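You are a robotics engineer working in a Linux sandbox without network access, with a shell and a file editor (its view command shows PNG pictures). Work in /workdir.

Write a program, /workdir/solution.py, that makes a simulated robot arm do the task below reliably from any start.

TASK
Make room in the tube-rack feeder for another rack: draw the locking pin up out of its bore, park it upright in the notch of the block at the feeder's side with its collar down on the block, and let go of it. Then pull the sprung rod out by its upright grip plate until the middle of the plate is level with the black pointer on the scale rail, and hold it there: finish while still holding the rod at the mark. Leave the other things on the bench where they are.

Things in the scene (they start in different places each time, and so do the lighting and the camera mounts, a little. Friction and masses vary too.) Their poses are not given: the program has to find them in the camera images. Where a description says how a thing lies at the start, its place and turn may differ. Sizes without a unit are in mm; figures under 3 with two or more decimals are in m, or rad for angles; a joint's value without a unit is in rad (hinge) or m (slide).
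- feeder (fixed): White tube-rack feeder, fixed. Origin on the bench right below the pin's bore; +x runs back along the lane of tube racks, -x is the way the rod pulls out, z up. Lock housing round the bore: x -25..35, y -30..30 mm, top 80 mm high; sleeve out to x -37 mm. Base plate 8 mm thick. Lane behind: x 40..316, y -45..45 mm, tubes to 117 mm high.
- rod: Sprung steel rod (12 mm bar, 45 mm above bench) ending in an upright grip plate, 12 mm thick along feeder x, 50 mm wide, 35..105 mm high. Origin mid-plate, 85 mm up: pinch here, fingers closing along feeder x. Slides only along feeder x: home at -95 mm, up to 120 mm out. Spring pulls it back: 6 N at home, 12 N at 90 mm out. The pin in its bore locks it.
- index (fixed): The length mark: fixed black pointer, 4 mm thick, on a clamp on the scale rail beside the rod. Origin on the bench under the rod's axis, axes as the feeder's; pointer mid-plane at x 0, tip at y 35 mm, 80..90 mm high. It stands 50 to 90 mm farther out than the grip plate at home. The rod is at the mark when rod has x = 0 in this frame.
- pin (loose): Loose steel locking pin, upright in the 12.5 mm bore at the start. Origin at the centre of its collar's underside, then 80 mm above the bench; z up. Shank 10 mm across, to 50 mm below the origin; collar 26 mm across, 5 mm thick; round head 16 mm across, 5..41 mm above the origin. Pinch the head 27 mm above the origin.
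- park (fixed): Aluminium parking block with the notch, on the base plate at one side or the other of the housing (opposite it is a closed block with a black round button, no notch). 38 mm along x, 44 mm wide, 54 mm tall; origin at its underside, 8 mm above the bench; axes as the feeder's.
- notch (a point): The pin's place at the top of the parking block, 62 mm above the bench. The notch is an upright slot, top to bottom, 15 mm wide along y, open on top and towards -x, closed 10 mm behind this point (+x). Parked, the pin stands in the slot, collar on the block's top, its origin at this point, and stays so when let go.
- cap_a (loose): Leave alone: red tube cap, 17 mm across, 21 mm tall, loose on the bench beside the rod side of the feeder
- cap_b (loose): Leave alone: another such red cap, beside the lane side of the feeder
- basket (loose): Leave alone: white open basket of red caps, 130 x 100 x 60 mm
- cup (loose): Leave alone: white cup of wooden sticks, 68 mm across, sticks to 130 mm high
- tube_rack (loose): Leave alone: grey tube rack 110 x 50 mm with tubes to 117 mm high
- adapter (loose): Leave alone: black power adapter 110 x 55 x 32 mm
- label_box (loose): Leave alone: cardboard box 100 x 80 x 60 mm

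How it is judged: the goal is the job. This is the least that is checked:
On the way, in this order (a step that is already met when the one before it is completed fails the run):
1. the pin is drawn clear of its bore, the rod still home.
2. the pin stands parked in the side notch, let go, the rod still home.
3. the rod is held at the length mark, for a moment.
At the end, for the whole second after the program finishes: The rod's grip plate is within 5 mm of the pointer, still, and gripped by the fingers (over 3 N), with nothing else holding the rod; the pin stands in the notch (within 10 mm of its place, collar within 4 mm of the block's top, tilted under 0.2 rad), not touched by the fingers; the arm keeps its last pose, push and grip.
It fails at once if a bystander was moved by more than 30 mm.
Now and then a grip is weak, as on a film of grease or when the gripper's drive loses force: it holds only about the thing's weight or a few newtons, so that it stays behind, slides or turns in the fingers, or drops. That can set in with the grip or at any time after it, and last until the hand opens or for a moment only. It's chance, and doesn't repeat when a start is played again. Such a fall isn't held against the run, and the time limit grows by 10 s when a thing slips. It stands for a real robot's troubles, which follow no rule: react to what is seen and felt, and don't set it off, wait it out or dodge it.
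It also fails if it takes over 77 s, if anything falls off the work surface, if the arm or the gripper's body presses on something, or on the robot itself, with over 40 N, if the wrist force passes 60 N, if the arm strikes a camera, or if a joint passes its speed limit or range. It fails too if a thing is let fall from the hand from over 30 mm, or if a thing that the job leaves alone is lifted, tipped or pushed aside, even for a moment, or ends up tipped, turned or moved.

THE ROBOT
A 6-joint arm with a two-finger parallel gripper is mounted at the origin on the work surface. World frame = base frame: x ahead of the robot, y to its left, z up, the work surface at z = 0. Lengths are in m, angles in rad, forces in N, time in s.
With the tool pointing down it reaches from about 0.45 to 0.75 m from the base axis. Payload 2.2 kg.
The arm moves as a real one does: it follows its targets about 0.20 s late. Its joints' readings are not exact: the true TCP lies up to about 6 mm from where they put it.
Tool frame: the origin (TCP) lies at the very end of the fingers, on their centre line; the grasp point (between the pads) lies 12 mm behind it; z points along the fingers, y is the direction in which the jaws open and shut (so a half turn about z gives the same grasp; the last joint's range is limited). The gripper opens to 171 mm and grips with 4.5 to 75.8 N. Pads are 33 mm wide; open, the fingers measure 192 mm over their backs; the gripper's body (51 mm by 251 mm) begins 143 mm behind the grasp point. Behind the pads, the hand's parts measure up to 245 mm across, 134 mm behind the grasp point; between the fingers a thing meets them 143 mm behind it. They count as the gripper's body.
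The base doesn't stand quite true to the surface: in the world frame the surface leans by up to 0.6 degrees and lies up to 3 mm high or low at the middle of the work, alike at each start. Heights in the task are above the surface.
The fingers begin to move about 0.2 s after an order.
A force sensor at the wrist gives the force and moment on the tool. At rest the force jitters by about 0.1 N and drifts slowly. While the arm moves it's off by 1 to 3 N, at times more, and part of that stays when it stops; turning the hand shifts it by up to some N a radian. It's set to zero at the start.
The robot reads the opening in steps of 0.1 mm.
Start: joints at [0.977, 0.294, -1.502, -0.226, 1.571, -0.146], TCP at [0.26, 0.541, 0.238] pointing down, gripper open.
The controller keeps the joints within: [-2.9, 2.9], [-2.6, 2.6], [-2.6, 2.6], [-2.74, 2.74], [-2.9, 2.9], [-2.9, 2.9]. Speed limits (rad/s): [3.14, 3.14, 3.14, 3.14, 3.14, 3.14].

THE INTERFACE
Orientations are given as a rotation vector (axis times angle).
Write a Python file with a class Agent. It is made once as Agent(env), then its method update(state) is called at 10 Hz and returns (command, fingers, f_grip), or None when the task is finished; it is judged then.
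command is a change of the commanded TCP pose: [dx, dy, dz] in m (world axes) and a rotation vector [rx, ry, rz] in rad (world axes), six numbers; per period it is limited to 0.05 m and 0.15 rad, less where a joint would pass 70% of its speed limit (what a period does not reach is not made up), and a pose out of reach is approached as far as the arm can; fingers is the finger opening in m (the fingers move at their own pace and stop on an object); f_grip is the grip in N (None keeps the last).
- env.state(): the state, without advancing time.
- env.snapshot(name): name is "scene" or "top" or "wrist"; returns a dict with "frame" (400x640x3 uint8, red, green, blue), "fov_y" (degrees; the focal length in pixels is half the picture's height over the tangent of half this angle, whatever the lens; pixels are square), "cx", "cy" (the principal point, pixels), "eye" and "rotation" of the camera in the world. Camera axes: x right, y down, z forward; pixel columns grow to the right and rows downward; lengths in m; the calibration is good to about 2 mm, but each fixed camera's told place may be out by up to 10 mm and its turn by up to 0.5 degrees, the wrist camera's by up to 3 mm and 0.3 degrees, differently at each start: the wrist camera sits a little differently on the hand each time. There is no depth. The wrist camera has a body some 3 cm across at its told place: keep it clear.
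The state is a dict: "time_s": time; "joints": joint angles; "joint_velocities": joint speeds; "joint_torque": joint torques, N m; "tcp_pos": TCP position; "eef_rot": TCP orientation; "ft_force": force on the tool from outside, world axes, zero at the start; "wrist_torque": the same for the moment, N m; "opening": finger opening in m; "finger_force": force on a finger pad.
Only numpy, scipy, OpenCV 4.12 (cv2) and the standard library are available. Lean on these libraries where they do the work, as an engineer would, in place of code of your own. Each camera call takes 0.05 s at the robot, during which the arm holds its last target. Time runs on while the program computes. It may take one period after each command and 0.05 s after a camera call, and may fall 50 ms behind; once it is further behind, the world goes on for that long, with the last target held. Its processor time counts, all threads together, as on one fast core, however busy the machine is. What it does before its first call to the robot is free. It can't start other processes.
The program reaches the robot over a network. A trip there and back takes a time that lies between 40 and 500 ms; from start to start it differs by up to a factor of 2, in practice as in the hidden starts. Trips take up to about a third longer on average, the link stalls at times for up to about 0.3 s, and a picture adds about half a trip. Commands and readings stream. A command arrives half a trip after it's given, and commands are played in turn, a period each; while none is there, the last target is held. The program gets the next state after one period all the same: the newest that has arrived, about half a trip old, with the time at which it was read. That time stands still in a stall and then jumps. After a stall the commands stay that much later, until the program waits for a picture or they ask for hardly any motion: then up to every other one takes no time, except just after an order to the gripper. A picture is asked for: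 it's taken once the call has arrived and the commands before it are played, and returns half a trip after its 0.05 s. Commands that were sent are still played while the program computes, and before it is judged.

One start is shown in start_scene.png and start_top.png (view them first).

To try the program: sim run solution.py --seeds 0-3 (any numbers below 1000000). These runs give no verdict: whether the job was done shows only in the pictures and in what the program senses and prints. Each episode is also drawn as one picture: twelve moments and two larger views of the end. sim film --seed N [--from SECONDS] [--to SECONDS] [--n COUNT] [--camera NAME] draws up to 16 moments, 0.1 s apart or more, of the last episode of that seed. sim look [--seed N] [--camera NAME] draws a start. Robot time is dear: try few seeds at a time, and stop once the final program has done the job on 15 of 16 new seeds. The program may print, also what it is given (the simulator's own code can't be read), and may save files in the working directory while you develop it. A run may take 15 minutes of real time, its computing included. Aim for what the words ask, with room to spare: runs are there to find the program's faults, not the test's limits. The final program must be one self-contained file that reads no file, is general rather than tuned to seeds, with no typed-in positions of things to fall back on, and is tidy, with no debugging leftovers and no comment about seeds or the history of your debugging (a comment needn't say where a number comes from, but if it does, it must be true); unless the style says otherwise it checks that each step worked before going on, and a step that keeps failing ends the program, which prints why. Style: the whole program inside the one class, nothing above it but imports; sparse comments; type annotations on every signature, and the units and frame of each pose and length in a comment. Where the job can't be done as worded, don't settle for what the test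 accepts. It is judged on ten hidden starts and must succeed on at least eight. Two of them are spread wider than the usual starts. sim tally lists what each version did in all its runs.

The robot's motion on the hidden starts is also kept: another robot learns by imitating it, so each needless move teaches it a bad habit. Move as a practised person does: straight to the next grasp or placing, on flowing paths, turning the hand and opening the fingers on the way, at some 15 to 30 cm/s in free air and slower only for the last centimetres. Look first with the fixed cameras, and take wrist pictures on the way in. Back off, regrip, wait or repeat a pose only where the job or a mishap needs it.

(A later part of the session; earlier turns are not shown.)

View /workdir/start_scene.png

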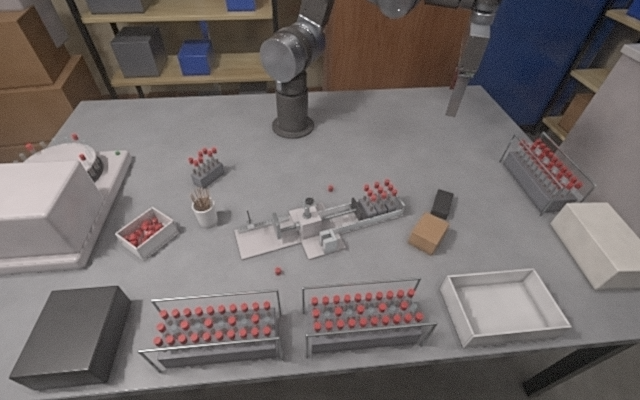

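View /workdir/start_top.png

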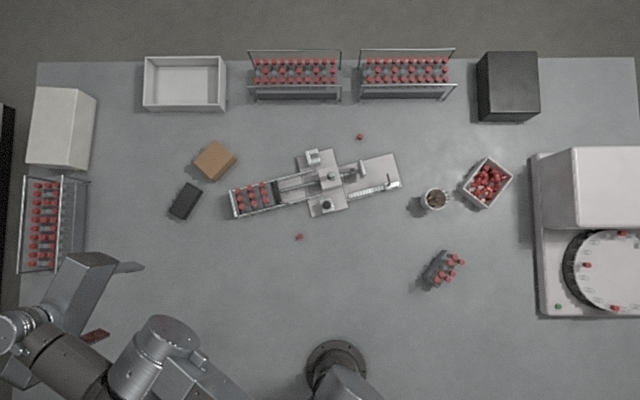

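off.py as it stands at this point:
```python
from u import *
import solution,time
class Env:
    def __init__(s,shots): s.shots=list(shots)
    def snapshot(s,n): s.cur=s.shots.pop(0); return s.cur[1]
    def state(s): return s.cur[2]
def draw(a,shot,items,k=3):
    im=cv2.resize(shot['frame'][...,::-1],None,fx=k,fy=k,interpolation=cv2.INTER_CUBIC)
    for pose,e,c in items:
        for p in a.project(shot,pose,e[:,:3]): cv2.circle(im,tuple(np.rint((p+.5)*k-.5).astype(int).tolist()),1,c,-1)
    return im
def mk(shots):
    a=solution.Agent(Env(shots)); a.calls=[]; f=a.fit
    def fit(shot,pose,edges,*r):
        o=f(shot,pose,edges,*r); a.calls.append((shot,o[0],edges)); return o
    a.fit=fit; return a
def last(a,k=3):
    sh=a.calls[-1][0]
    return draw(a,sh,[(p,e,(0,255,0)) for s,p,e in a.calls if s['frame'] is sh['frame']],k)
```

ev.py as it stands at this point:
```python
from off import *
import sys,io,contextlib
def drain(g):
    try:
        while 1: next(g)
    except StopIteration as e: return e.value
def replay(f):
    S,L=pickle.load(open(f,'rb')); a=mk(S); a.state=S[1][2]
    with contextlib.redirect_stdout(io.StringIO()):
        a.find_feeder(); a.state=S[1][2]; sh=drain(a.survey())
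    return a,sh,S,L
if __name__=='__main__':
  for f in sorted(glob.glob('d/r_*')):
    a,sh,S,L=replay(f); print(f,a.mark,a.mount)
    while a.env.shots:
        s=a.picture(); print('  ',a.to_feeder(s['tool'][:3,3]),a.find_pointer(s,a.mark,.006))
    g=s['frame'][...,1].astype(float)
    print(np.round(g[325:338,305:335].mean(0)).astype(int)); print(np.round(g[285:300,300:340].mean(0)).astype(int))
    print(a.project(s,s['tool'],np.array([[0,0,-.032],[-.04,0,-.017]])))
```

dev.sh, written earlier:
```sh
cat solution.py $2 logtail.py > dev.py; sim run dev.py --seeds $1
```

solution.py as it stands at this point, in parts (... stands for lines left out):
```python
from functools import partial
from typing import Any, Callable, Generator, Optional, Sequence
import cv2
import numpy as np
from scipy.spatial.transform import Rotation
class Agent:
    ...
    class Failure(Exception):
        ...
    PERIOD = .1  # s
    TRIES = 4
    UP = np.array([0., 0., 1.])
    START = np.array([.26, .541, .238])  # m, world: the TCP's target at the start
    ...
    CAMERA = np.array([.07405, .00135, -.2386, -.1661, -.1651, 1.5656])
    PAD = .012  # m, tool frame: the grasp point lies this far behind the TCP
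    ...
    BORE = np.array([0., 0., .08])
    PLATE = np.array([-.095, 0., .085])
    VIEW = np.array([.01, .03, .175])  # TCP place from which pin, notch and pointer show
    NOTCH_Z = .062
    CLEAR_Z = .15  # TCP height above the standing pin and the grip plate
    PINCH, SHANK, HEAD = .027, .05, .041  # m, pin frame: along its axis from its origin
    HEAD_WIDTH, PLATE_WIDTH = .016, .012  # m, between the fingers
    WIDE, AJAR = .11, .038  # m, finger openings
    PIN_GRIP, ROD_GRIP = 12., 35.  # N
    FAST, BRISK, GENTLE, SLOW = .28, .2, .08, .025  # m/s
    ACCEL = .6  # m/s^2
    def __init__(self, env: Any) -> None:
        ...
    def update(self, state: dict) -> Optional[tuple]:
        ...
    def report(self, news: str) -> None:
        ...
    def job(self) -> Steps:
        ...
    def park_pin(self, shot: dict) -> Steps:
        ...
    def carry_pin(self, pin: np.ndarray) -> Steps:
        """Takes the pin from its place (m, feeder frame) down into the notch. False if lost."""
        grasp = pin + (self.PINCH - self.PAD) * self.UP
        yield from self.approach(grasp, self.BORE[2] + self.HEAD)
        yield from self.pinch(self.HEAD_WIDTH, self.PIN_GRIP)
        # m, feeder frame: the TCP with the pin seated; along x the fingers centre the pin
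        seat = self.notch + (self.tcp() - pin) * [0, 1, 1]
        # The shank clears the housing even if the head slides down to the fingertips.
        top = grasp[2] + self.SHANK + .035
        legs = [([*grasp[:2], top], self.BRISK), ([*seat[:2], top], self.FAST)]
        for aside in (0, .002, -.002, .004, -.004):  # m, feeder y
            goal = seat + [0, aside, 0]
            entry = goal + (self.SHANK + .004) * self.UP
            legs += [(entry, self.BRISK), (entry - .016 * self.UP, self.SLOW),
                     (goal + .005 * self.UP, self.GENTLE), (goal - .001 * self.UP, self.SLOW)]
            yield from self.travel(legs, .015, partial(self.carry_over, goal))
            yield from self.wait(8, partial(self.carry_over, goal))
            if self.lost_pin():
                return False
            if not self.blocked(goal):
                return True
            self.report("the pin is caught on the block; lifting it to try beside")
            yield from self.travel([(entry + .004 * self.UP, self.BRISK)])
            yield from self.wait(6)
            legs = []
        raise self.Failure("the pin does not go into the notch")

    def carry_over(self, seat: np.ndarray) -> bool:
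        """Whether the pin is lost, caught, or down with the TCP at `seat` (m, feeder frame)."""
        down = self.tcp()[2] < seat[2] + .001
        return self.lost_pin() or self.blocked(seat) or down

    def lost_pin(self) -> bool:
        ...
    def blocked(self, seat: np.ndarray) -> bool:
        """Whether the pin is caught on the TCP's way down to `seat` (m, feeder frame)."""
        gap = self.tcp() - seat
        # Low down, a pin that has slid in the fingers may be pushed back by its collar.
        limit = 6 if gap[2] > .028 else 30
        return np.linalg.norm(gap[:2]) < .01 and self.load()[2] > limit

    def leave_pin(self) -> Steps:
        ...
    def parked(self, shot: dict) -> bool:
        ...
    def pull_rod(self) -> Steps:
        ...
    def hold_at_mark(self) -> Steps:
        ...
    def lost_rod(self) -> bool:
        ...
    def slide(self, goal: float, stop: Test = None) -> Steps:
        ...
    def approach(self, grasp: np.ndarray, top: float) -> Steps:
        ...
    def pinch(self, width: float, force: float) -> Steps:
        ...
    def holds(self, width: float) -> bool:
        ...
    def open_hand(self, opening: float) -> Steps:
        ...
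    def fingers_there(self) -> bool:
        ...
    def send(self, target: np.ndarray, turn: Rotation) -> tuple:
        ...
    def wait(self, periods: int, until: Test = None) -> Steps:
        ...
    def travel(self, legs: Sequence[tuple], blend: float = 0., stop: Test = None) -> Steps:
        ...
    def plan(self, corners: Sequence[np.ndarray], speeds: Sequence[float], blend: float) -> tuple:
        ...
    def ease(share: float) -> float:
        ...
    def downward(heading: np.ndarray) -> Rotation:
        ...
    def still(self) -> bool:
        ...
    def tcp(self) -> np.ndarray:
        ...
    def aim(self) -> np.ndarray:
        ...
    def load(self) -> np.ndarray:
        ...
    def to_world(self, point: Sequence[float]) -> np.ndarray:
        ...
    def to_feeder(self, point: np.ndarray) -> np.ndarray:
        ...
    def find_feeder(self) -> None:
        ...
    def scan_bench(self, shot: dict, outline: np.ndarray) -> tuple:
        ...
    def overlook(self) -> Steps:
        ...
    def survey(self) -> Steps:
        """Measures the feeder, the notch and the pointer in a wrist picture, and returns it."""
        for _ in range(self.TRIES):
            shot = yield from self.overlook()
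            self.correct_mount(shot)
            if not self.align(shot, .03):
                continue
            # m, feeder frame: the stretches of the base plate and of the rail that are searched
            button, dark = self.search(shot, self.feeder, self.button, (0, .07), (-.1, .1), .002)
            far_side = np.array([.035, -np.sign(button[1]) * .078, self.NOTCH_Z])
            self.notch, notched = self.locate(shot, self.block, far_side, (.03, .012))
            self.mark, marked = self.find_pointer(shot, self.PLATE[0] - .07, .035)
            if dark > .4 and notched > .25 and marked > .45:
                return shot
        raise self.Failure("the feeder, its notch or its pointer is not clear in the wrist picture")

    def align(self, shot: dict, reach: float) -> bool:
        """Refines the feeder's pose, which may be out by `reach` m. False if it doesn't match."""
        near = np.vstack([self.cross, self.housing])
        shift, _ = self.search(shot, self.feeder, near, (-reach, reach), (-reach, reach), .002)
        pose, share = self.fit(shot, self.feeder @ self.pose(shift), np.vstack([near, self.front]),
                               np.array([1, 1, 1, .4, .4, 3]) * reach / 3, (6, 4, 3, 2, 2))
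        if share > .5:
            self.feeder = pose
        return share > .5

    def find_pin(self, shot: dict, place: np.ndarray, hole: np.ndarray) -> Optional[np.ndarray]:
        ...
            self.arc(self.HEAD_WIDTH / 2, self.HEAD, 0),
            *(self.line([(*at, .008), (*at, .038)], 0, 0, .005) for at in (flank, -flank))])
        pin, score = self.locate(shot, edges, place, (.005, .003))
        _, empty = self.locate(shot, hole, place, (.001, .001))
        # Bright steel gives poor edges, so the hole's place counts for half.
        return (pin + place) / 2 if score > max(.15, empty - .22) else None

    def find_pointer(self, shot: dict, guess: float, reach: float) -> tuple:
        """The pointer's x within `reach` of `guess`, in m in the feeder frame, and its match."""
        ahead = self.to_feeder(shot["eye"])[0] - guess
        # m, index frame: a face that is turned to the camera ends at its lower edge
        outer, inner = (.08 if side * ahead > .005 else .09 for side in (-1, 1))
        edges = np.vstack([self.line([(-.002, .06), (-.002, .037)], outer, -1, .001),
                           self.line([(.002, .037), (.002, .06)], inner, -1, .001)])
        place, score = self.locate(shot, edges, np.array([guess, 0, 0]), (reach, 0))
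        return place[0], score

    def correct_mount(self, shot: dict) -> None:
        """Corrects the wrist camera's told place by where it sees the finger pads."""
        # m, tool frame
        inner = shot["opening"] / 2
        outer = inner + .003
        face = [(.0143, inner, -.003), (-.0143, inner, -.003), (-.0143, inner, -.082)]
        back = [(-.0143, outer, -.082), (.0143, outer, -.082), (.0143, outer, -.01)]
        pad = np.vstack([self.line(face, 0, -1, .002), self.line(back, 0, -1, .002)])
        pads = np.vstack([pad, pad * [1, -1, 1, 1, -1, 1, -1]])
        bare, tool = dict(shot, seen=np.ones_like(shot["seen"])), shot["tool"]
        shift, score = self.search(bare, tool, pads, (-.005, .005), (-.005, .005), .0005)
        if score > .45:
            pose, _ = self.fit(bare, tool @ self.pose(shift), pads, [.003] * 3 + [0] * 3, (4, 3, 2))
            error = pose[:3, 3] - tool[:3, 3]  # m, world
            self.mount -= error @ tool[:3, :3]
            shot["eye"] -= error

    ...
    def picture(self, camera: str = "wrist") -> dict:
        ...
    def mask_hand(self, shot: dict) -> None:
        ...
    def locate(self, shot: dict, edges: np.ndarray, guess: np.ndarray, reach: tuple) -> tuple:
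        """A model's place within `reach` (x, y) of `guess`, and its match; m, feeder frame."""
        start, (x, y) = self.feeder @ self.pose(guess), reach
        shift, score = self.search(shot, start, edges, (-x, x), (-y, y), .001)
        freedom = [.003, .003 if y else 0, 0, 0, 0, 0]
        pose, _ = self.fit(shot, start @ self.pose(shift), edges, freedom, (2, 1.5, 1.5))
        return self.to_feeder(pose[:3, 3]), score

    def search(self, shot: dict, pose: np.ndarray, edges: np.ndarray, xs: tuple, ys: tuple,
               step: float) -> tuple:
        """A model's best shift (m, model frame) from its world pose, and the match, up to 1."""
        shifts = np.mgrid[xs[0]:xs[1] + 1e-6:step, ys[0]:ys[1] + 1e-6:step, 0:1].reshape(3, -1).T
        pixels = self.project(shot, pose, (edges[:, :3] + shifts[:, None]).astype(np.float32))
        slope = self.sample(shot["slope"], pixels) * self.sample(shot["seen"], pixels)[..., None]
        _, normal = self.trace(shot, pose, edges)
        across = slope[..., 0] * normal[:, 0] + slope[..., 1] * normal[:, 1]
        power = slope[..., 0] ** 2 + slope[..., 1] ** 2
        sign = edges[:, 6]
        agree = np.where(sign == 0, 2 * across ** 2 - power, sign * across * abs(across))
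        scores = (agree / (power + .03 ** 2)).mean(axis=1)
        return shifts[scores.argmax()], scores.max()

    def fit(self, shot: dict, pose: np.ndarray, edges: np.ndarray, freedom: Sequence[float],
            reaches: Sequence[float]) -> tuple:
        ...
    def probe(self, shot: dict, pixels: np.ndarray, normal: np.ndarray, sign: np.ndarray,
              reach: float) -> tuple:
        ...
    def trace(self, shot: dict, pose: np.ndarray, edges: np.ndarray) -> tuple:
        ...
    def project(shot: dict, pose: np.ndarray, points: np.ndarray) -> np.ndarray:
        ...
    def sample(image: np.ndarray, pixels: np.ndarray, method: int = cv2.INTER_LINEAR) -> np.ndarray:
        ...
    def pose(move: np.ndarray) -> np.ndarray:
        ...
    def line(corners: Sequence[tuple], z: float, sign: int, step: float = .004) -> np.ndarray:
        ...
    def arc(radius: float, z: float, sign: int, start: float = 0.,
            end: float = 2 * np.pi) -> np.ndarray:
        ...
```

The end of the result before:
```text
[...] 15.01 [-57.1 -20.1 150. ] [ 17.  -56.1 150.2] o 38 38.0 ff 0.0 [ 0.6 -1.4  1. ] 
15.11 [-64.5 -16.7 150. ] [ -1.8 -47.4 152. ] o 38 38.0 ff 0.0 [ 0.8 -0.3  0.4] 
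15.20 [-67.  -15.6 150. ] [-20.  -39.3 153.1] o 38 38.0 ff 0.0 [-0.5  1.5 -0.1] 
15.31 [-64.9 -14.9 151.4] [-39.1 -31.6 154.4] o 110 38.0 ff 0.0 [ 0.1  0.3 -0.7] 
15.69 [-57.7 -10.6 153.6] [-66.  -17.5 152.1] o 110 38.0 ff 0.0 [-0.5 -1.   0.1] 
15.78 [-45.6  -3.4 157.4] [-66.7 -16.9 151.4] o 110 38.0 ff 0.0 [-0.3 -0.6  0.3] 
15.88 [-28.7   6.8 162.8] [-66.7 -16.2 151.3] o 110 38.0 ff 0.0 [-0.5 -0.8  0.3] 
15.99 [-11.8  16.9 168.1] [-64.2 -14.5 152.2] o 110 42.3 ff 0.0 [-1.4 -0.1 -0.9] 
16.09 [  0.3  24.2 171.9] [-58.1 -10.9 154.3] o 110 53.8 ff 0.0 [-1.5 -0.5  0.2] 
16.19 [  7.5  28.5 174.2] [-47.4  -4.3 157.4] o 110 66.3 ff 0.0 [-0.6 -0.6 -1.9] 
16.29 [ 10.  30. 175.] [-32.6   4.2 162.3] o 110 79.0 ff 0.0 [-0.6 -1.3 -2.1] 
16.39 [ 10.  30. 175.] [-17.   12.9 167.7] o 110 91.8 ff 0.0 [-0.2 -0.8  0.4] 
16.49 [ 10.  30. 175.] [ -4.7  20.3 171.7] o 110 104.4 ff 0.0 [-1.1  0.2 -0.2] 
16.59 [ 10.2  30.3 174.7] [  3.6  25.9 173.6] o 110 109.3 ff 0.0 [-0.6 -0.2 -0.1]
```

```bash
cd /workdir; sim film --seed 21 --from 6.8 --to 16.8 --n 12 --camera wrist; python3 -c "
from off import *
S,L=pickle.load(open(sorted(glob.glob('d/r_*'))[-1],'rb'))
cv2.imwrite('m.png',cv2.resize(np.vstack([S[2][1]['frame'],S[3][1]['frame']])[...,::-1],None,fx=2,fy=2,interpolation=cv2.INTER_CUBIC))"; ls -t pics | head -1
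```

View /workdir/m.png

```text
picture: /workdir/pics/part_0_21.png
part_0_21.png
```

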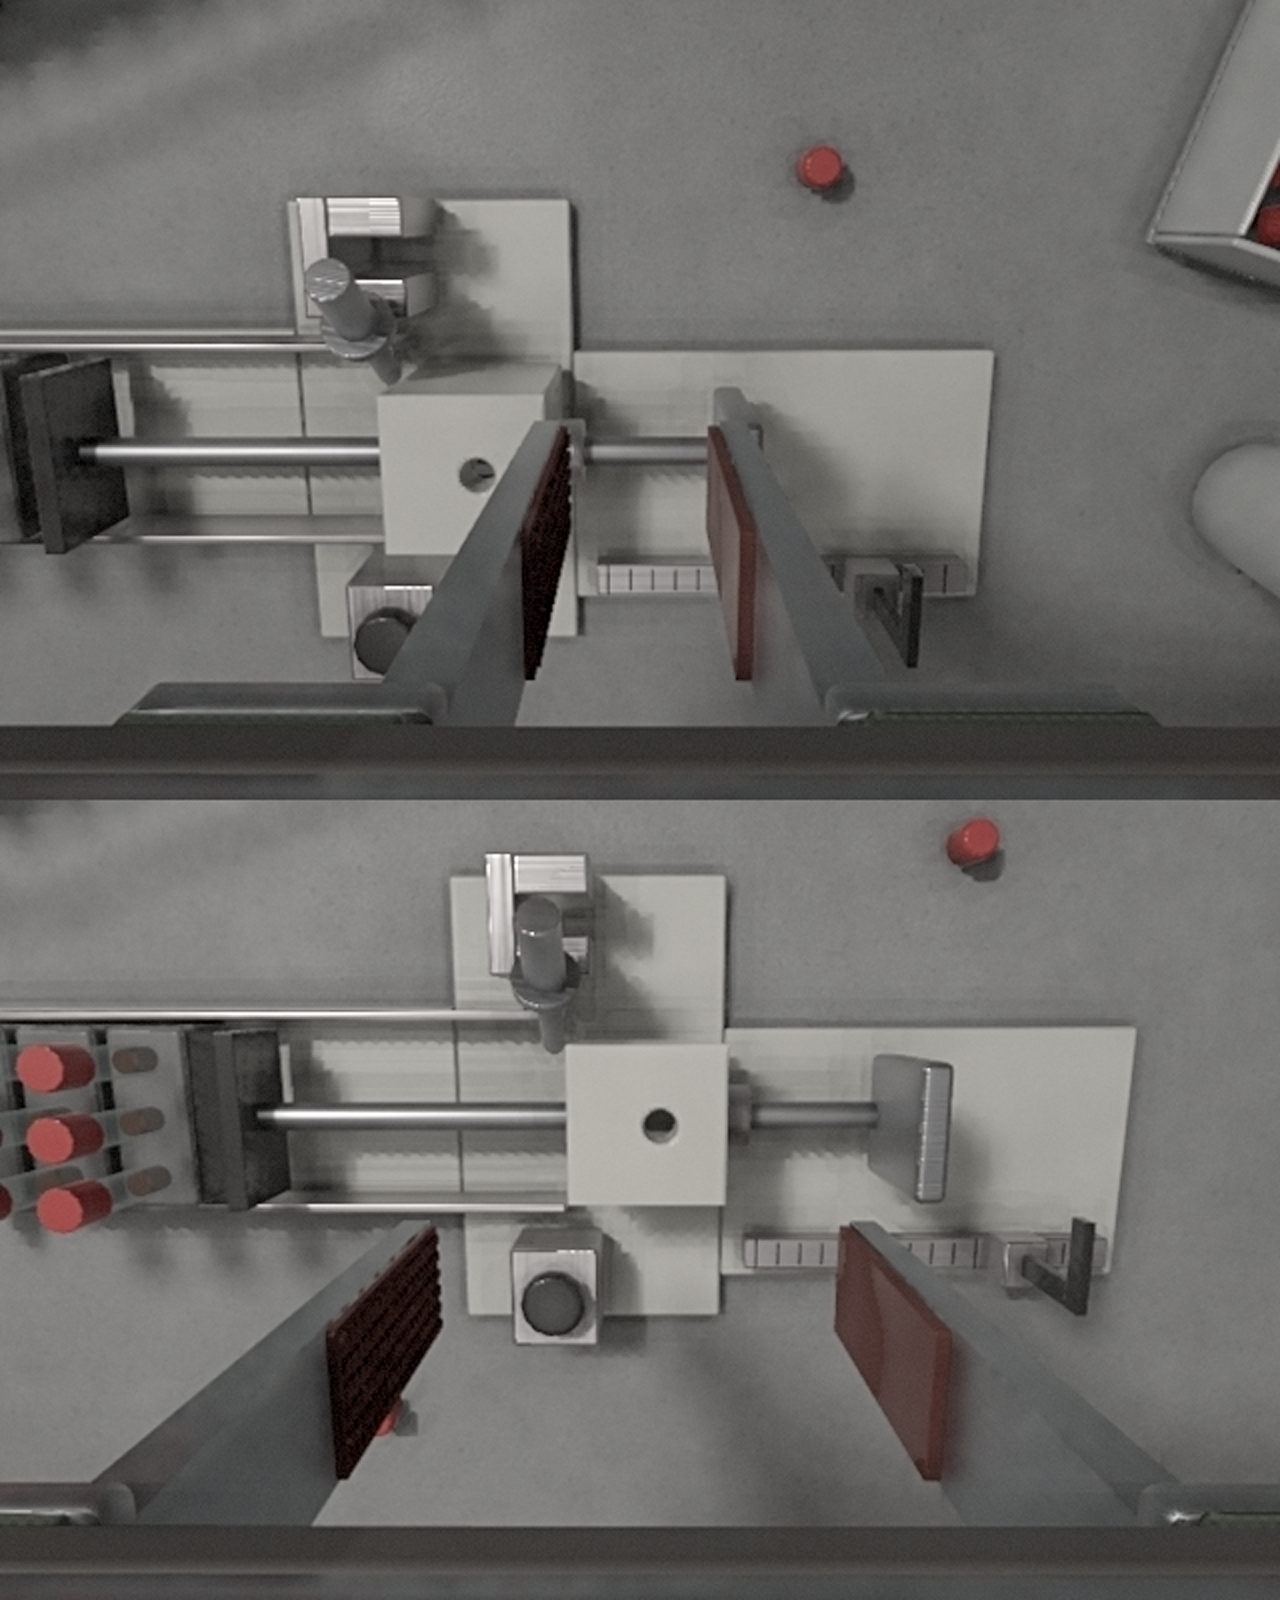

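```bash
cd /workdir; python3 - <<'E'
s=open('solution.py').read()
def sub(a,b,new):
    global s
    i=s.index(a); j=s.index(b,i); s=s[:i]+new+s[j:]
def rep(a,b):
    global s
    assert s.count(a)==1,a; s=s.replace(a,b)
sub('        for aside in (0,','    def carry_over','''        entry = seat + (self.SHANK + .004) * self.UP
        for _ in range(self.TRIES):
            legs += [(entry, self.BRISK), (entry - .016 * self.UP, self.SLOW),
                     (seat + .005 * self.UP, self.GENTLE), (seat - .001 * self.UP, self.SLOW)]
            yield from self.travel(legs, .015, partial(self.carry_over, seat))
            yield from self.wait(8, partial(self.carry_over, seat))
            if self.lost_pin():
                return False
            if not self.blocked(seat):
                return True
            yield from self.travel([(entry + .012 * self.UP, self.BRISK)])
            yield from self.wait(5)
            if self.lost_pin():
                return False
            aside = self.find_tip(self.picture(), self.notch[1] - seat[1])
            self.report(f"the pin caught on the block; its tip is {aside * 1000:+.1f} mm aside")
            entry = np.array([entry[0], self.notch[1] - aside, entry[2]])
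            legs = [(entry + .01 * self.UP, self.BRISK)]
        raise self.Failure("the pin does not go into the notch")

''')
rep("return np.linalg.norm(gap[:2]) < .01 and","return np.linalg.norm(gap[:2]) < .04 and")
rep('''    def find_pointer(''','''    def find_tip(self, shot: dict, offset: float) -> float:
        """How far the held pin's tip is from the TCP, its head being `offset`; m, feeder y."""
        # m, pin frame: the head's top and the collar's two rims on the camera's side
        near = (-np.pi / 2 - .55, -np.pi / 2 + .55)
        edges = np.vstack([self.arc(self.HEAD_WIDTH / 2, self.HEAD, 0),
                           self.arc(.013, 0, 0, *near)[::2], self.arc(.013, .005, 0, *near)[::4]])
        pivot = self.to_feeder(shot["tool"][:3, 3]) + [0, offset, self.PAD]
        fits = []
        for tilt in np.radians(np.arange(-20, 20.1, .5)):
            pose = self.feeder @ self.pose(np.r_[pivot, tilt, 0, 0])
            shift, score = self.search(shot, pose, edges, (0, 0, -self.PINCH - .02),
                                       (0, 0, -self.PINCH + .01), .001)
            fits.append((score, offset + (self.SHANK - shift[2]) * np.sin(tilt)))
        score, aside = max(fits)
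        if score < .25:
            raise self.Failure("the pin is caught on the block and not clear in the wrist picture")
        return aside

    def find_pointer(''')
rep('''edges: np.ndarray, xs: tuple, ys: tuple,
               step: float) -> tuple:
        """A model's best shift (m, model frame) from its world pose, and the match, up to 1."""
        shifts = np.mgrid[xs[0]:xs[1] + 1e-6:step, ys[0]:ys[1] + 1e-6:step, 0:1].reshape(3, -1).T
''','''edges: np.ndarray, low: tuple, high: tuple,
               step: float) -> tuple:
        """A model's best shift (m, model frame) from its world pose, and the match, up to 1."""
        shifts = np.mgrid[[slice(a, b + 1e-6, step) for a, b in zip(low, high)]].reshape(3, -1).T
''')
rep("self.search(shot, self.feeder, self.button, (0, .07), (-.1, .1), .002)","self.search(shot, self.feeder, self.button,\n                                       (0, -.1, 0), (.07, .1, 0), .002)")
rep("near, (-reach, reach), (-reach, reach), .002)","near, (-reach, -reach, 0), (reach, reach, 0), .002)")
rep("(-.005, .005), (-.005, .005), .0005","(-.005, -.005, 0), (.005, .005, 0), .0005")
rep("(-x, x), (-y, y), .001","(-x, -y, 0), (x, y, 0), .001")
open('solution.py','w').write(s)
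E
cat > i4.py <<'E'

_B=Agent
class Agent(_B):
    did=False
    def travel(s,legs,*a):
        if len(legs)==6 and not s.did:
            s.did=True; legs=legs[:1]+[(np.array(p)+[0,OFF,0],v) for p,v in legs[1:]]
        return super().travel(legs,*a)
E
python3 -c "
from ev import *
a,sh,S,L=replay(sorted(glob.glob('d/r_*'))[0])
for i in range(2):
    s=a.picture(); t=time.time(); print(a.find_tip(s,0),time.time()-t)
"; (echo OFF=.007; cat i4.py) > i5.py; sh dev.sh 21-22 i5.py
```

```text
seed 21: ran (15.45 s, 0.25 s of it while the program computed)
  peaks (forces smoothed over 0.04 s; joint_speed as a share of its limit): {'wrist_N': 19.4, 'joint_speed': 0.27}
  printed:
    8.5 s: the pin caught on the block; its tip is -22.8 mm aside
    12.8 s: the pin is lost from the hand or not seen parked; looking for it
    14.1 s: stopped: the pin stands neither in its bore nor in the notch
    /workdir/d/r_1799218717_6401.pkl
seed 22: ran (18.16 s, 0.28 s of it while the program computed)
  peaks (forces smoothed over 0.04 s; joint_speed as a share of its limit): {'wrist_N': 23.29, 'joint_speed': 0.22}
  printed:
    8.8 s: the pin caught on the block; its tip is -27.6 mm aside
    11.2 s: the pin caught on the block; its tip is -24.9 mm aside
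    15.4 s: the pin is lost from the hand or not seen parked; looking for it
    16.8 s: stopped: the pin stands neither in its bore nor in the notch
    /workdir/d/r_1799218718_4533.pkl
seed 21 drawn, picture: /workdir/pics/film_16_21.png
seed 22 drawn, picture: /workdir/pics/film_16_22.png
2 run
Traceback (most recent call last):
  File "<string>", line 3, in <module>
    a,sh,S,L=replay(sorted(glob.glob('d/r_*'))[0])
             ~~~~~~^^^^^^^^^^^^^^^^^^^^^^^^^^^^^^^
  File "/workdir/ev.py", line 10, in replay
    a.find_feeder(); a.state=S[1][2]; sh=drain(a.survey())
                                         ~~~~~^^^^^^^^^^^^
  File "/workdir/ev.py", line 5, in drain
    while 1: next(g)
             ~~~~^^^
  File "/workdir/solution.py", line 391, in survey
    shot = yield from self.overlook()
           ^^^^^^^^^^^^^^^^^^^^^^^^^^
  File "/workdir/solution.py", line 385, in overlook
    yield from self.open_hand(self.WIDE)
  File "/workdir/solution.py", line 250, in open_hand
    raise self.Failure("the fingers do not open")
solution.Agent.Failure: the fingers do not open
```

```bash
cd /workdir; cat > ev4.py <<'E'
from ev import *
solution.Agent.fingers_there=lambda s:True
F=sorted(glob.glob('d/r_*')); Z=[];Y=[]
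for f,k in((F[0],2),(F[-2],1),(F[-1],2)):
    a,sh,S,L=replay(f)
    for i in range(k):
        s=a.picture(); log=[]; se=solution.Agent.search
        def srch(shot,pose,e,*r):
            o=se(a,shot,pose,e,*r); log.append((o[1],pose@a.pose(o[0]),e,o[0])); return o
        a.search=srch; t=time.time(); print(a.find_tip(s,0),time.time()-t); b=max(log,key=lambda x:x[0]); print(b[0],b[3],np.array([l[0] for l in log])[::3].round(2))
        s['frame']=(255*(s['frame']/255)**.6).astype(np.uint8)
        Z.append(draw(a,s,[(b[1],b[2],(0,255,0))],5)[850:1500,1420:1780]); Y.append(draw(a,s,[],5)[850:1500,1420:1780])
cv2.imwrite('m.png',np.vstack([np.hstack(Z),np.hstack(Y)]))
E
python3 ev4.py
```

View /workdir/m.png

```text
-0.0006981228398699147 0.012484550476074219
0.5113470249379154 [ 0.    0.   -0.03] [0.25 0.27 0.26 0.25 0.24 0.26 0.31 0.34 0.34 0.31 0.31 0.31 0.45 0.51 0.49 0.41 0.32 0.35 0.27 0.12 0.11 0.22 0.35 0.41 0.39 0.25 0.21]
0.0006893963043715409 0.01322627067565918
0.5518692781915874 [ 0.     0.    -0.029] [0.45 0.5  0.49 0.53 0.48 0.41 0.46 0.4  0.32 0.32 0.33 0.34 0.36 0.51 0.55 0.49 0.39 0.37 0.36 0.15 0.1  0.29 0.39 0.42 0.39 0.27 0.26]
-0.02533939353874569 0.012639760971069336
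0.5383881837388066 [ 0.     0.    -0.032] [ 0.51  0.53  0.53  0.54  0.48  0.45  0.49  0.46  0.38  0.3   0.25  0.31  0.3   0.2   0.2   0.24  0.24  0.24  0.22  0.28  0.25  0.16  0.07 -0.02 -0.14  0.
  0.05]
-0.027703631609379168 0.013322830200195312
0.5090758538704958 [ 0.     0.    -0.031] [ 0.51  0.48  0.42  0.43  0.4   0.37  0.28  0.28  0.26  0.29  0.28  0.29  0.23  0.25  0.19  0.15  0.16  0.12  0.08  0.1   0.09  0.12  0.09  0.13 -0.03  0.12
  0.09]
-0.02506706785600228 0.012953519821166992
0.3971761352953154 [ 0.     0.    -0.029] [0.38 0.4  0.38 0.35 0.27 0.21 0.25 0.28 0.31 0.31 0.29 0.25 0.22 0.25 0.24 0.21 0.18 0.13 0.19 0.23 0.08 0.12 0.02 0.04 0.06 0.09 0.07]
```

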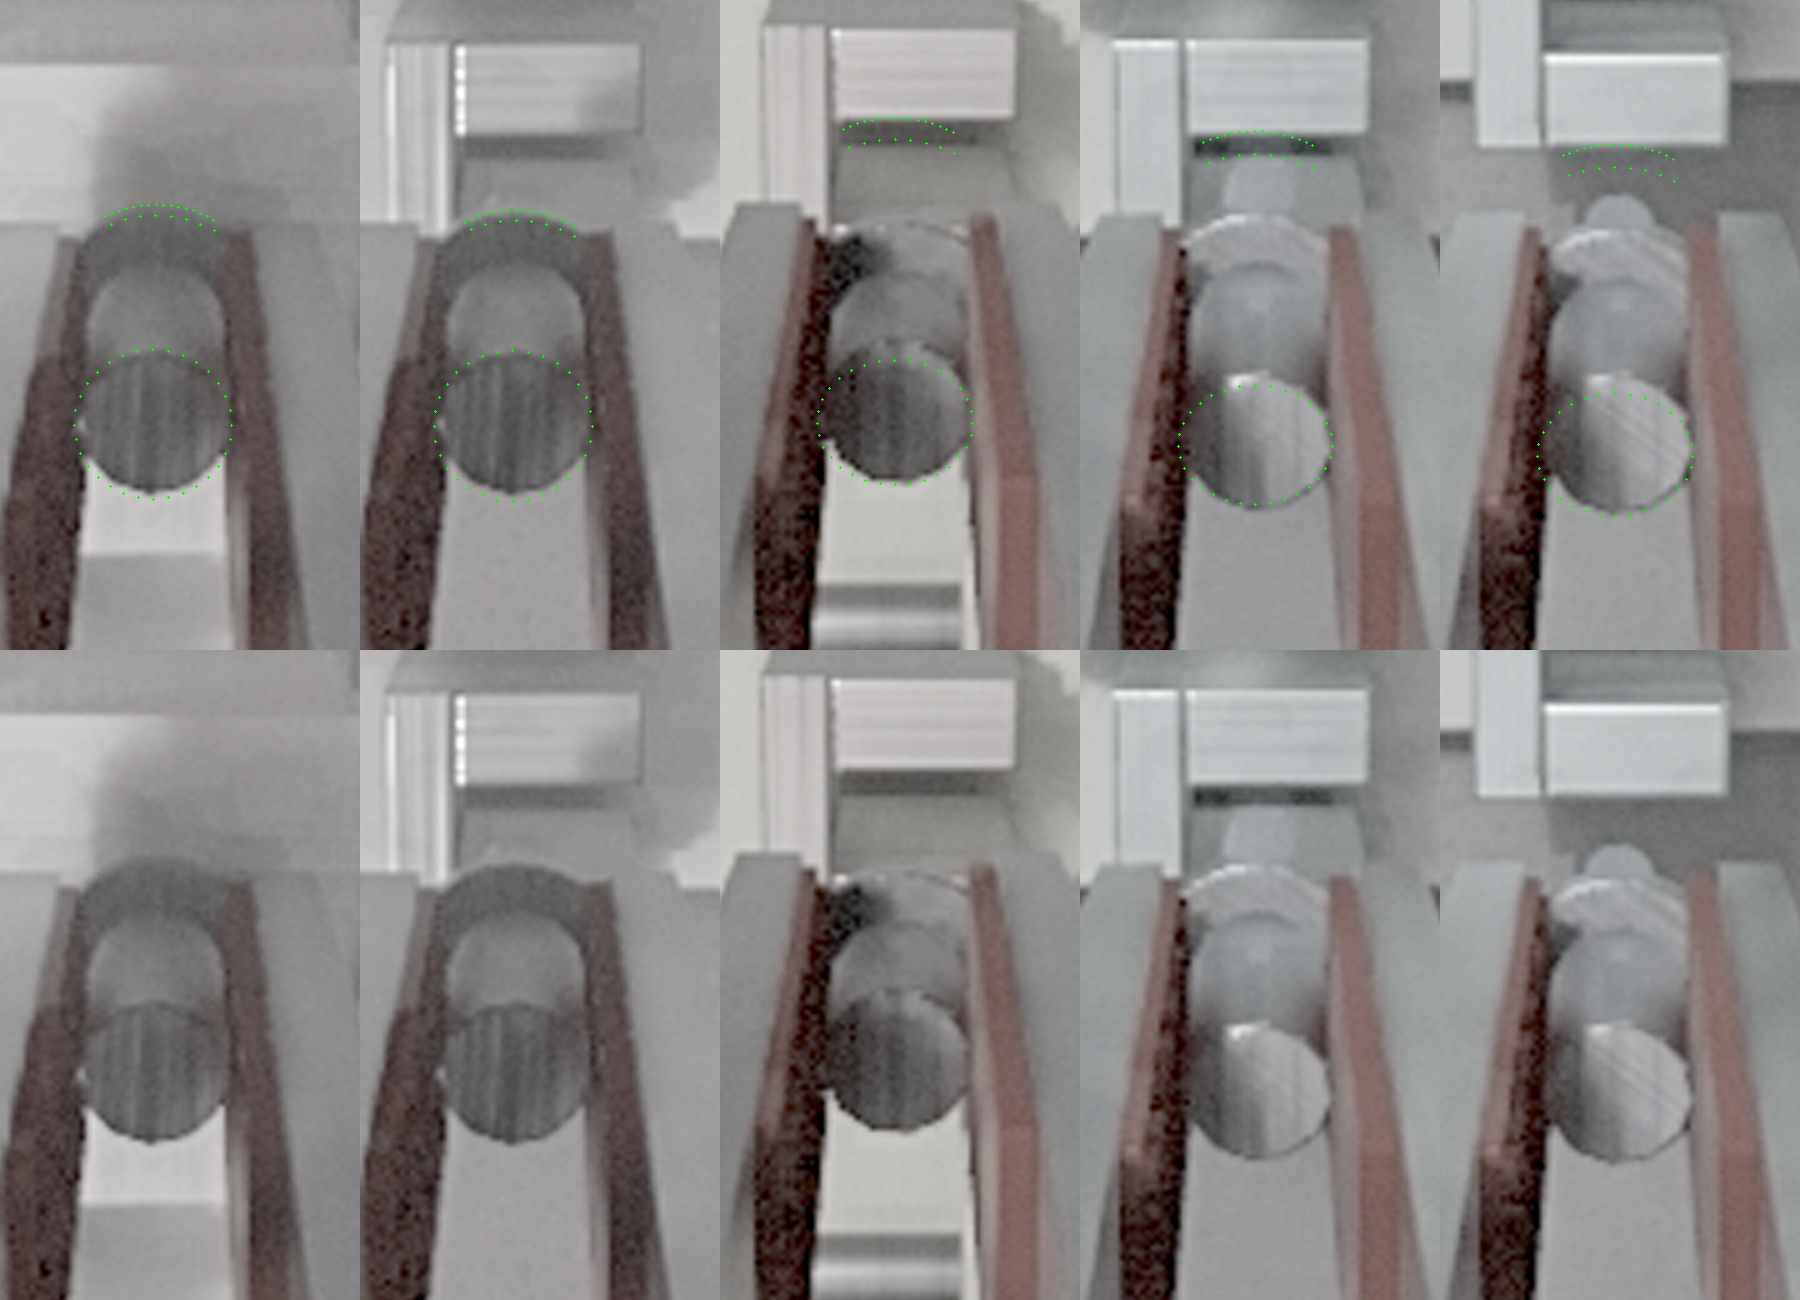

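```bash
cd /workdir; python3 - <<'E'
s=open('solution.py').read()
i=s.index("        # m, pin frame: the head's top and the collar's two"); j=s.index("        pivot =")
s=s[:i]+'''        # m, pin frame: the head's bevelled top, and its foot and the collar on the camera's side
        near = -np.pi / 2
        edges = np.vstack([self.arc(.0075, self.HEAD, 0),
                           self.arc(self.HEAD_WIDTH / 2, .005, 0, near - 1, near + 1)[::2],
                           self.arc(.013, .002, 0, near - .6, near + .6)[::2]])
'''+s[j:]
s=s.replace("np.arange(-20, 20.1, .5)","np.arange(-10, 10.1, .5)")
open('solution.py','w').write(s)
E
python3 ev4.py
```

View /workdir/m.png

```text
0.0013787401085453975 0.007319450378417969
0.526487302143204 [ 0.     0.    -0.029] [0.4  0.4  0.38 0.34 0.36 0.4  0.49 0.52 0.51 0.43 0.29 0.31 0.23 0.16]
0.0013787401085453975 0.006908416748046875
0.6004730429862275 [ 0.     0.    -0.029] [0.49 0.41 0.39 0.39 0.38 0.39 0.53 0.6  0.58 0.5  0.34 0.38 0.3  0.16]
-0.012120371712628072 0.0070798397064208984
0.3473592579910733 [ 0.     0.    -0.032] [0.34 0.35 0.32 0.22 0.2  0.18 0.13 0.15 0.24 0.26 0.29 0.32 0.31 0.25]
-0.0032278346650348646 0.007074832916259766
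0.376384548431574 [ 0.     0.    -0.024] [0.18 0.2  0.21 0.24 0.29 0.38 0.3  0.33 0.34 0.22 0.16 0.16 0.12 0.13]
0.0006195840203845495 0.007291078567504883
0.372601669706797 [ 0.     0.    -0.021] [0.22 0.27 0.26 0.25 0.2  0.2  0.31 0.37 0.31 0.25 0.24 0.14 0.16 0.16]
```

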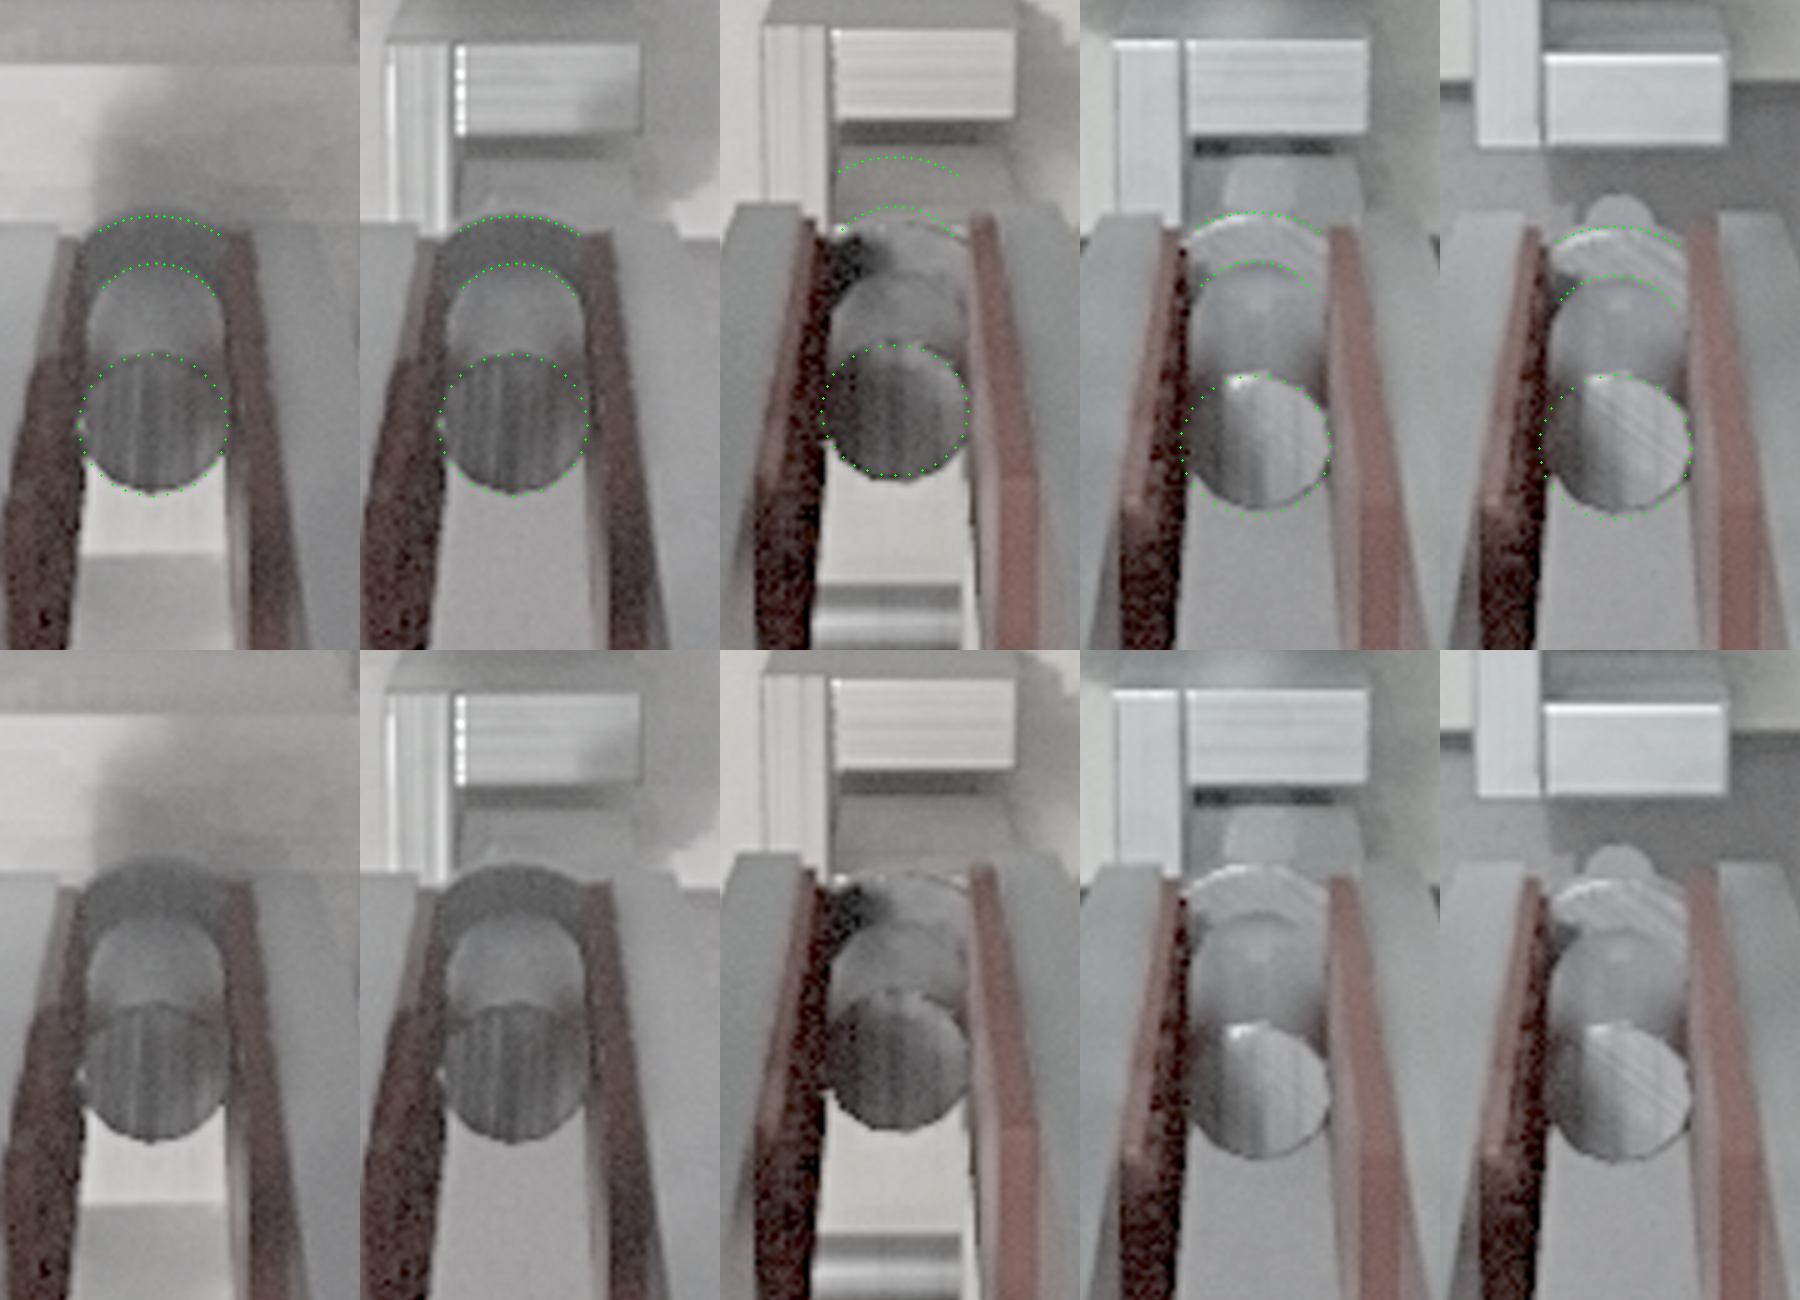

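```bash
cd /workdir; python3 - <<'E'
s=open('solution.py').read()
s=s.replace('''            shift, score = self.search(shot, pose, edges, (0, 0, -self.PINCH - .02),
                                       (0, 0, -self.PINCH + .01), .001)''','''            shift, score = self.search(faint, pose, edges, (0, 0, -self.PINCH - .003),
                                       (0, 0, -self.PINCH + .01), .0005)''')
s=s.replace('''        fits = []
''','''        faint, fits = dict(shot, slope=shot["slope"] * GAIN), []
''')
open('solution.py','w').write(s)
E
for g in 1 2 3 5; do echo G $g; sed "s/^solution.Agent.fingers_there/solution.GAIN=$g; &/" ev4.py > t.py; python3 t.py | cut -c1-130; done
```

```text
G 1
0.0013874663117640392 0.0072400569915771484
0.5275999188911439 [ 0.      0.     -0.0295] [0.41 0.4  0.38 0.34 0.36 0.4  0.49 0.52 0.51 0.43 0.27 0.21 0.2  0.16]
0.0013700139053267556 0.006758689880371094
0.6026142413009492 [ 0.      0.     -0.0285] [0.38 0.38 0.39 0.39 0.38 0.39 0.53 0.6  0.58 0.5  0.31 0.24 0.19 0.16]
0.008408984694955176 0.0064198970794677734
0.3277500862957653 [ 0.     0.    -0.019] [0.31 0.26 0.19 0.18 0.2  0.18 0.13 0.15 0.24 0.26 0.29 0.32 0.31 0.25]
-0.0032278346650348646 0.006766796112060547
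0.376384548431574 [ 0.     0.    -0.024] [ 0.17  0.14  0.16  0.21  0.3   0.38  0.3   0.33  0.34  0.22  0.12  0.08  0.01 -0.02]
0.0006195840203845495 0.00850367546081543
0.372601669706797 [ 0.     0.    -0.021] [0.2  0.27 0.26 0.24 0.2  0.2  0.31 0.37 0.31 0.25 0.24 0.14 0.07 0.04]
G 2
0.0013874663117640392 0.0070209503173828125
0.5894235938600161 [ 0.      0.     -0.0295] [0.45 0.46 0.44 0.41 0.42 0.49 0.58 0.59 0.58 0.51 0.36 0.25 0.24 0.19]
0.0013700139053267556 0.006929159164428711
0.6426991373765625 [ 0.      0.     -0.0285] [0.4  0.4  0.41 0.41 0.4  0.48 0.6  0.64 0.63 0.56 0.4  0.3  0.23 0.21]
-0.013891854213354426 0.007307529449462891
0.39620641289133735 [ 0.    0.   -0.03] [0.4  0.33 0.22 0.17 0.2  0.16 0.19 0.2  0.3  0.32 0.31 0.35 0.34 0.27]
-0.0032278346650348646 0.008791208267211914
0.44017192930882476 [ 0.     0.    -0.024] [ 0.18  0.18  0.2   0.26  0.38  0.44  0.35  0.4   0.4   0.28  0.18  0.1   0.04 -0.01]
0.0006195840203845495 0.007410287857055664
0.445854162185225 [ 0.     0.    -0.021] [0.25 0.3  0.3  0.28 0.26 0.3  0.39 0.45 0.38 0.3  0.27 0.16 0.08 0.05]
G 3
-0.000671943233374793 0.0073130130767822266
0.6072779879440141 [ 0.     0.    -0.027] [0.45 0.47 0.45 0.44 0.44 0.53 0.61 0.6  0.6  0.53 0.39 0.27 0.27 0.22]
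0.0013700139053267556 0.006938457489013672
0.6518614556479475 [ 0.      0.     -0.0285] [0.41 0.41 0.42 0.42 0.4  0.51 0.62 0.65 0.64 0.57 0.43 0.32 0.25 0.23]
-0.013891854213354426 0.0067369937896728516
0.4296616984455651 [ 0.    0.   -0.03] [0.43 0.36 0.24 0.18 0.19 0.18 0.21 0.22 0.32 0.35 0.32 0.36 0.36 0.28]
-0.0032278346650348646 0.0072078704833984375
0.4617697643795269 [ 0.     0.    -0.024] [ 0.19  0.2   0.21  0.28  0.41  0.46  0.38  0.42  0.42  0.3   0.2   0.11  0.06 -0.01]
0.0006195840203845495 0.0071485042572021484
0.4689635105535767 [ 0.     0.    -0.021] [0.25 0.31 0.32 0.31 0.29 0.34 0.42 0.47 0.41 0.31 0.27 0.16 0.09 0.05]
G 5
-0.0013438352956708303 0.007120847702026367
0.6266076766050425 [ 0.     0.    -0.027] [0.46 0.48 0.46 0.46 0.45 0.56 0.63 0.62 0.61 0.55 0.42 0.28 0.3  0.25]
0.0013700139053267556 0.0070078372955322266
0.656258362572798 [ 0.      0.     -0.0285] [0.42 0.42 0.43 0.42 0.4  0.53 0.63 0.65 0.65 0.58 0.45 0.33 0.28 0.24]
-0.013891854213354426 0.0068035125732421875
0.4559114771738134 [ 0.    0.   -0.03] [0.46 0.37 0.26 0.2  0.2  0.19 0.23 0.24 0.33 0.36 0.35 0.38 0.38 0.3 ]
-0.0032278346650348646 0.006779670715332031
0.47837116267563606 [ 0.     0.    -0.024] [ 0.19  0.22  0.23  0.3   0.44  0.48  0.39  0.43  0.43  0.31  0.21  0.12  0.07 -0.01]
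0.0006195840203845495 0.0070247650146484375
0.48398046239502446 [ 0.     0.    -0.021] [0.26 0.31 0.34 0.33 0.32 0.37 0.44 0.48 0.43 0.31 0.27 0.17 0.09 0.05]
```

```bash
cd /workdir; python3 - <<'E'
s=open('solution.py').read()
s=s.replace('self.search(faint,','self.search(shot,').replace('faint, fits = dict(shot, slope=shot["slope"] * GAIN), []','fits = []').replace("np.arange(-10, 10.1, .5)","np.arange(-8, 8.1, .5)")
open('solution.py','w').write(s)
E
python3 ev4.py | cut -c1-40;  sh dev.sh 21-22 i5.py
```

```text
0.0013874663117640392 0.0055797100067138
0.5275999188911439 [ 0.      0.     -0.0
0.0013700139053267556 0.0054574012756347
0.6026142413009492 [ 0.      0.     -0.0
0.008408984694955176 0.00566244125366210
0.3277500862957653 [ 0.     0.    -0.019
-0.0032278346650348646 0.005425214767456
0.376384548431574 [ 0.     0.    -0.024]
0.0006195840203845495 0.0055587291717529
0.372601669706797 [ 0.     0.    -0.021]
seed 21: ran (17.17 s, 0.19 s of it while the program computed)
  peaks (forces smoothed over 0.04 s; joint_speed as a share of its limit): {'wrist_N': 19.31, 'joint_speed': 0.27}
  printed:
    8.5 s: the pin caught on the block; its tip is +9.0 mm aside
    13.9 s: pulling the rod
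    15.8 s: pin parked, rod held -0.2 mm from the pointer
    /workdir/d/r_1799218788_6401.pkl
seed 22: ran (17.91 s, 0.18 s of it while the program computed)
  peaks (forces smoothed over 0.04 s; joint_speed as a share of its limit): {'wrist_N': 16.73, 'joint_speed': 0.22}
  printed:
    8.8 s: the pin caught on the block; its tip is -3.4 mm aside
    14.4 s: pulling the rod
    16.5 s: pin parked, rod held +0.2 mm from the pointer
    /workdir/d/r_1799218788_4533.pkl
seed 21 drawn, picture: /workdir/pics/film_18_21.png
seed 22 drawn, picture: /workdir/pics/film_18_22.png
2 run
```

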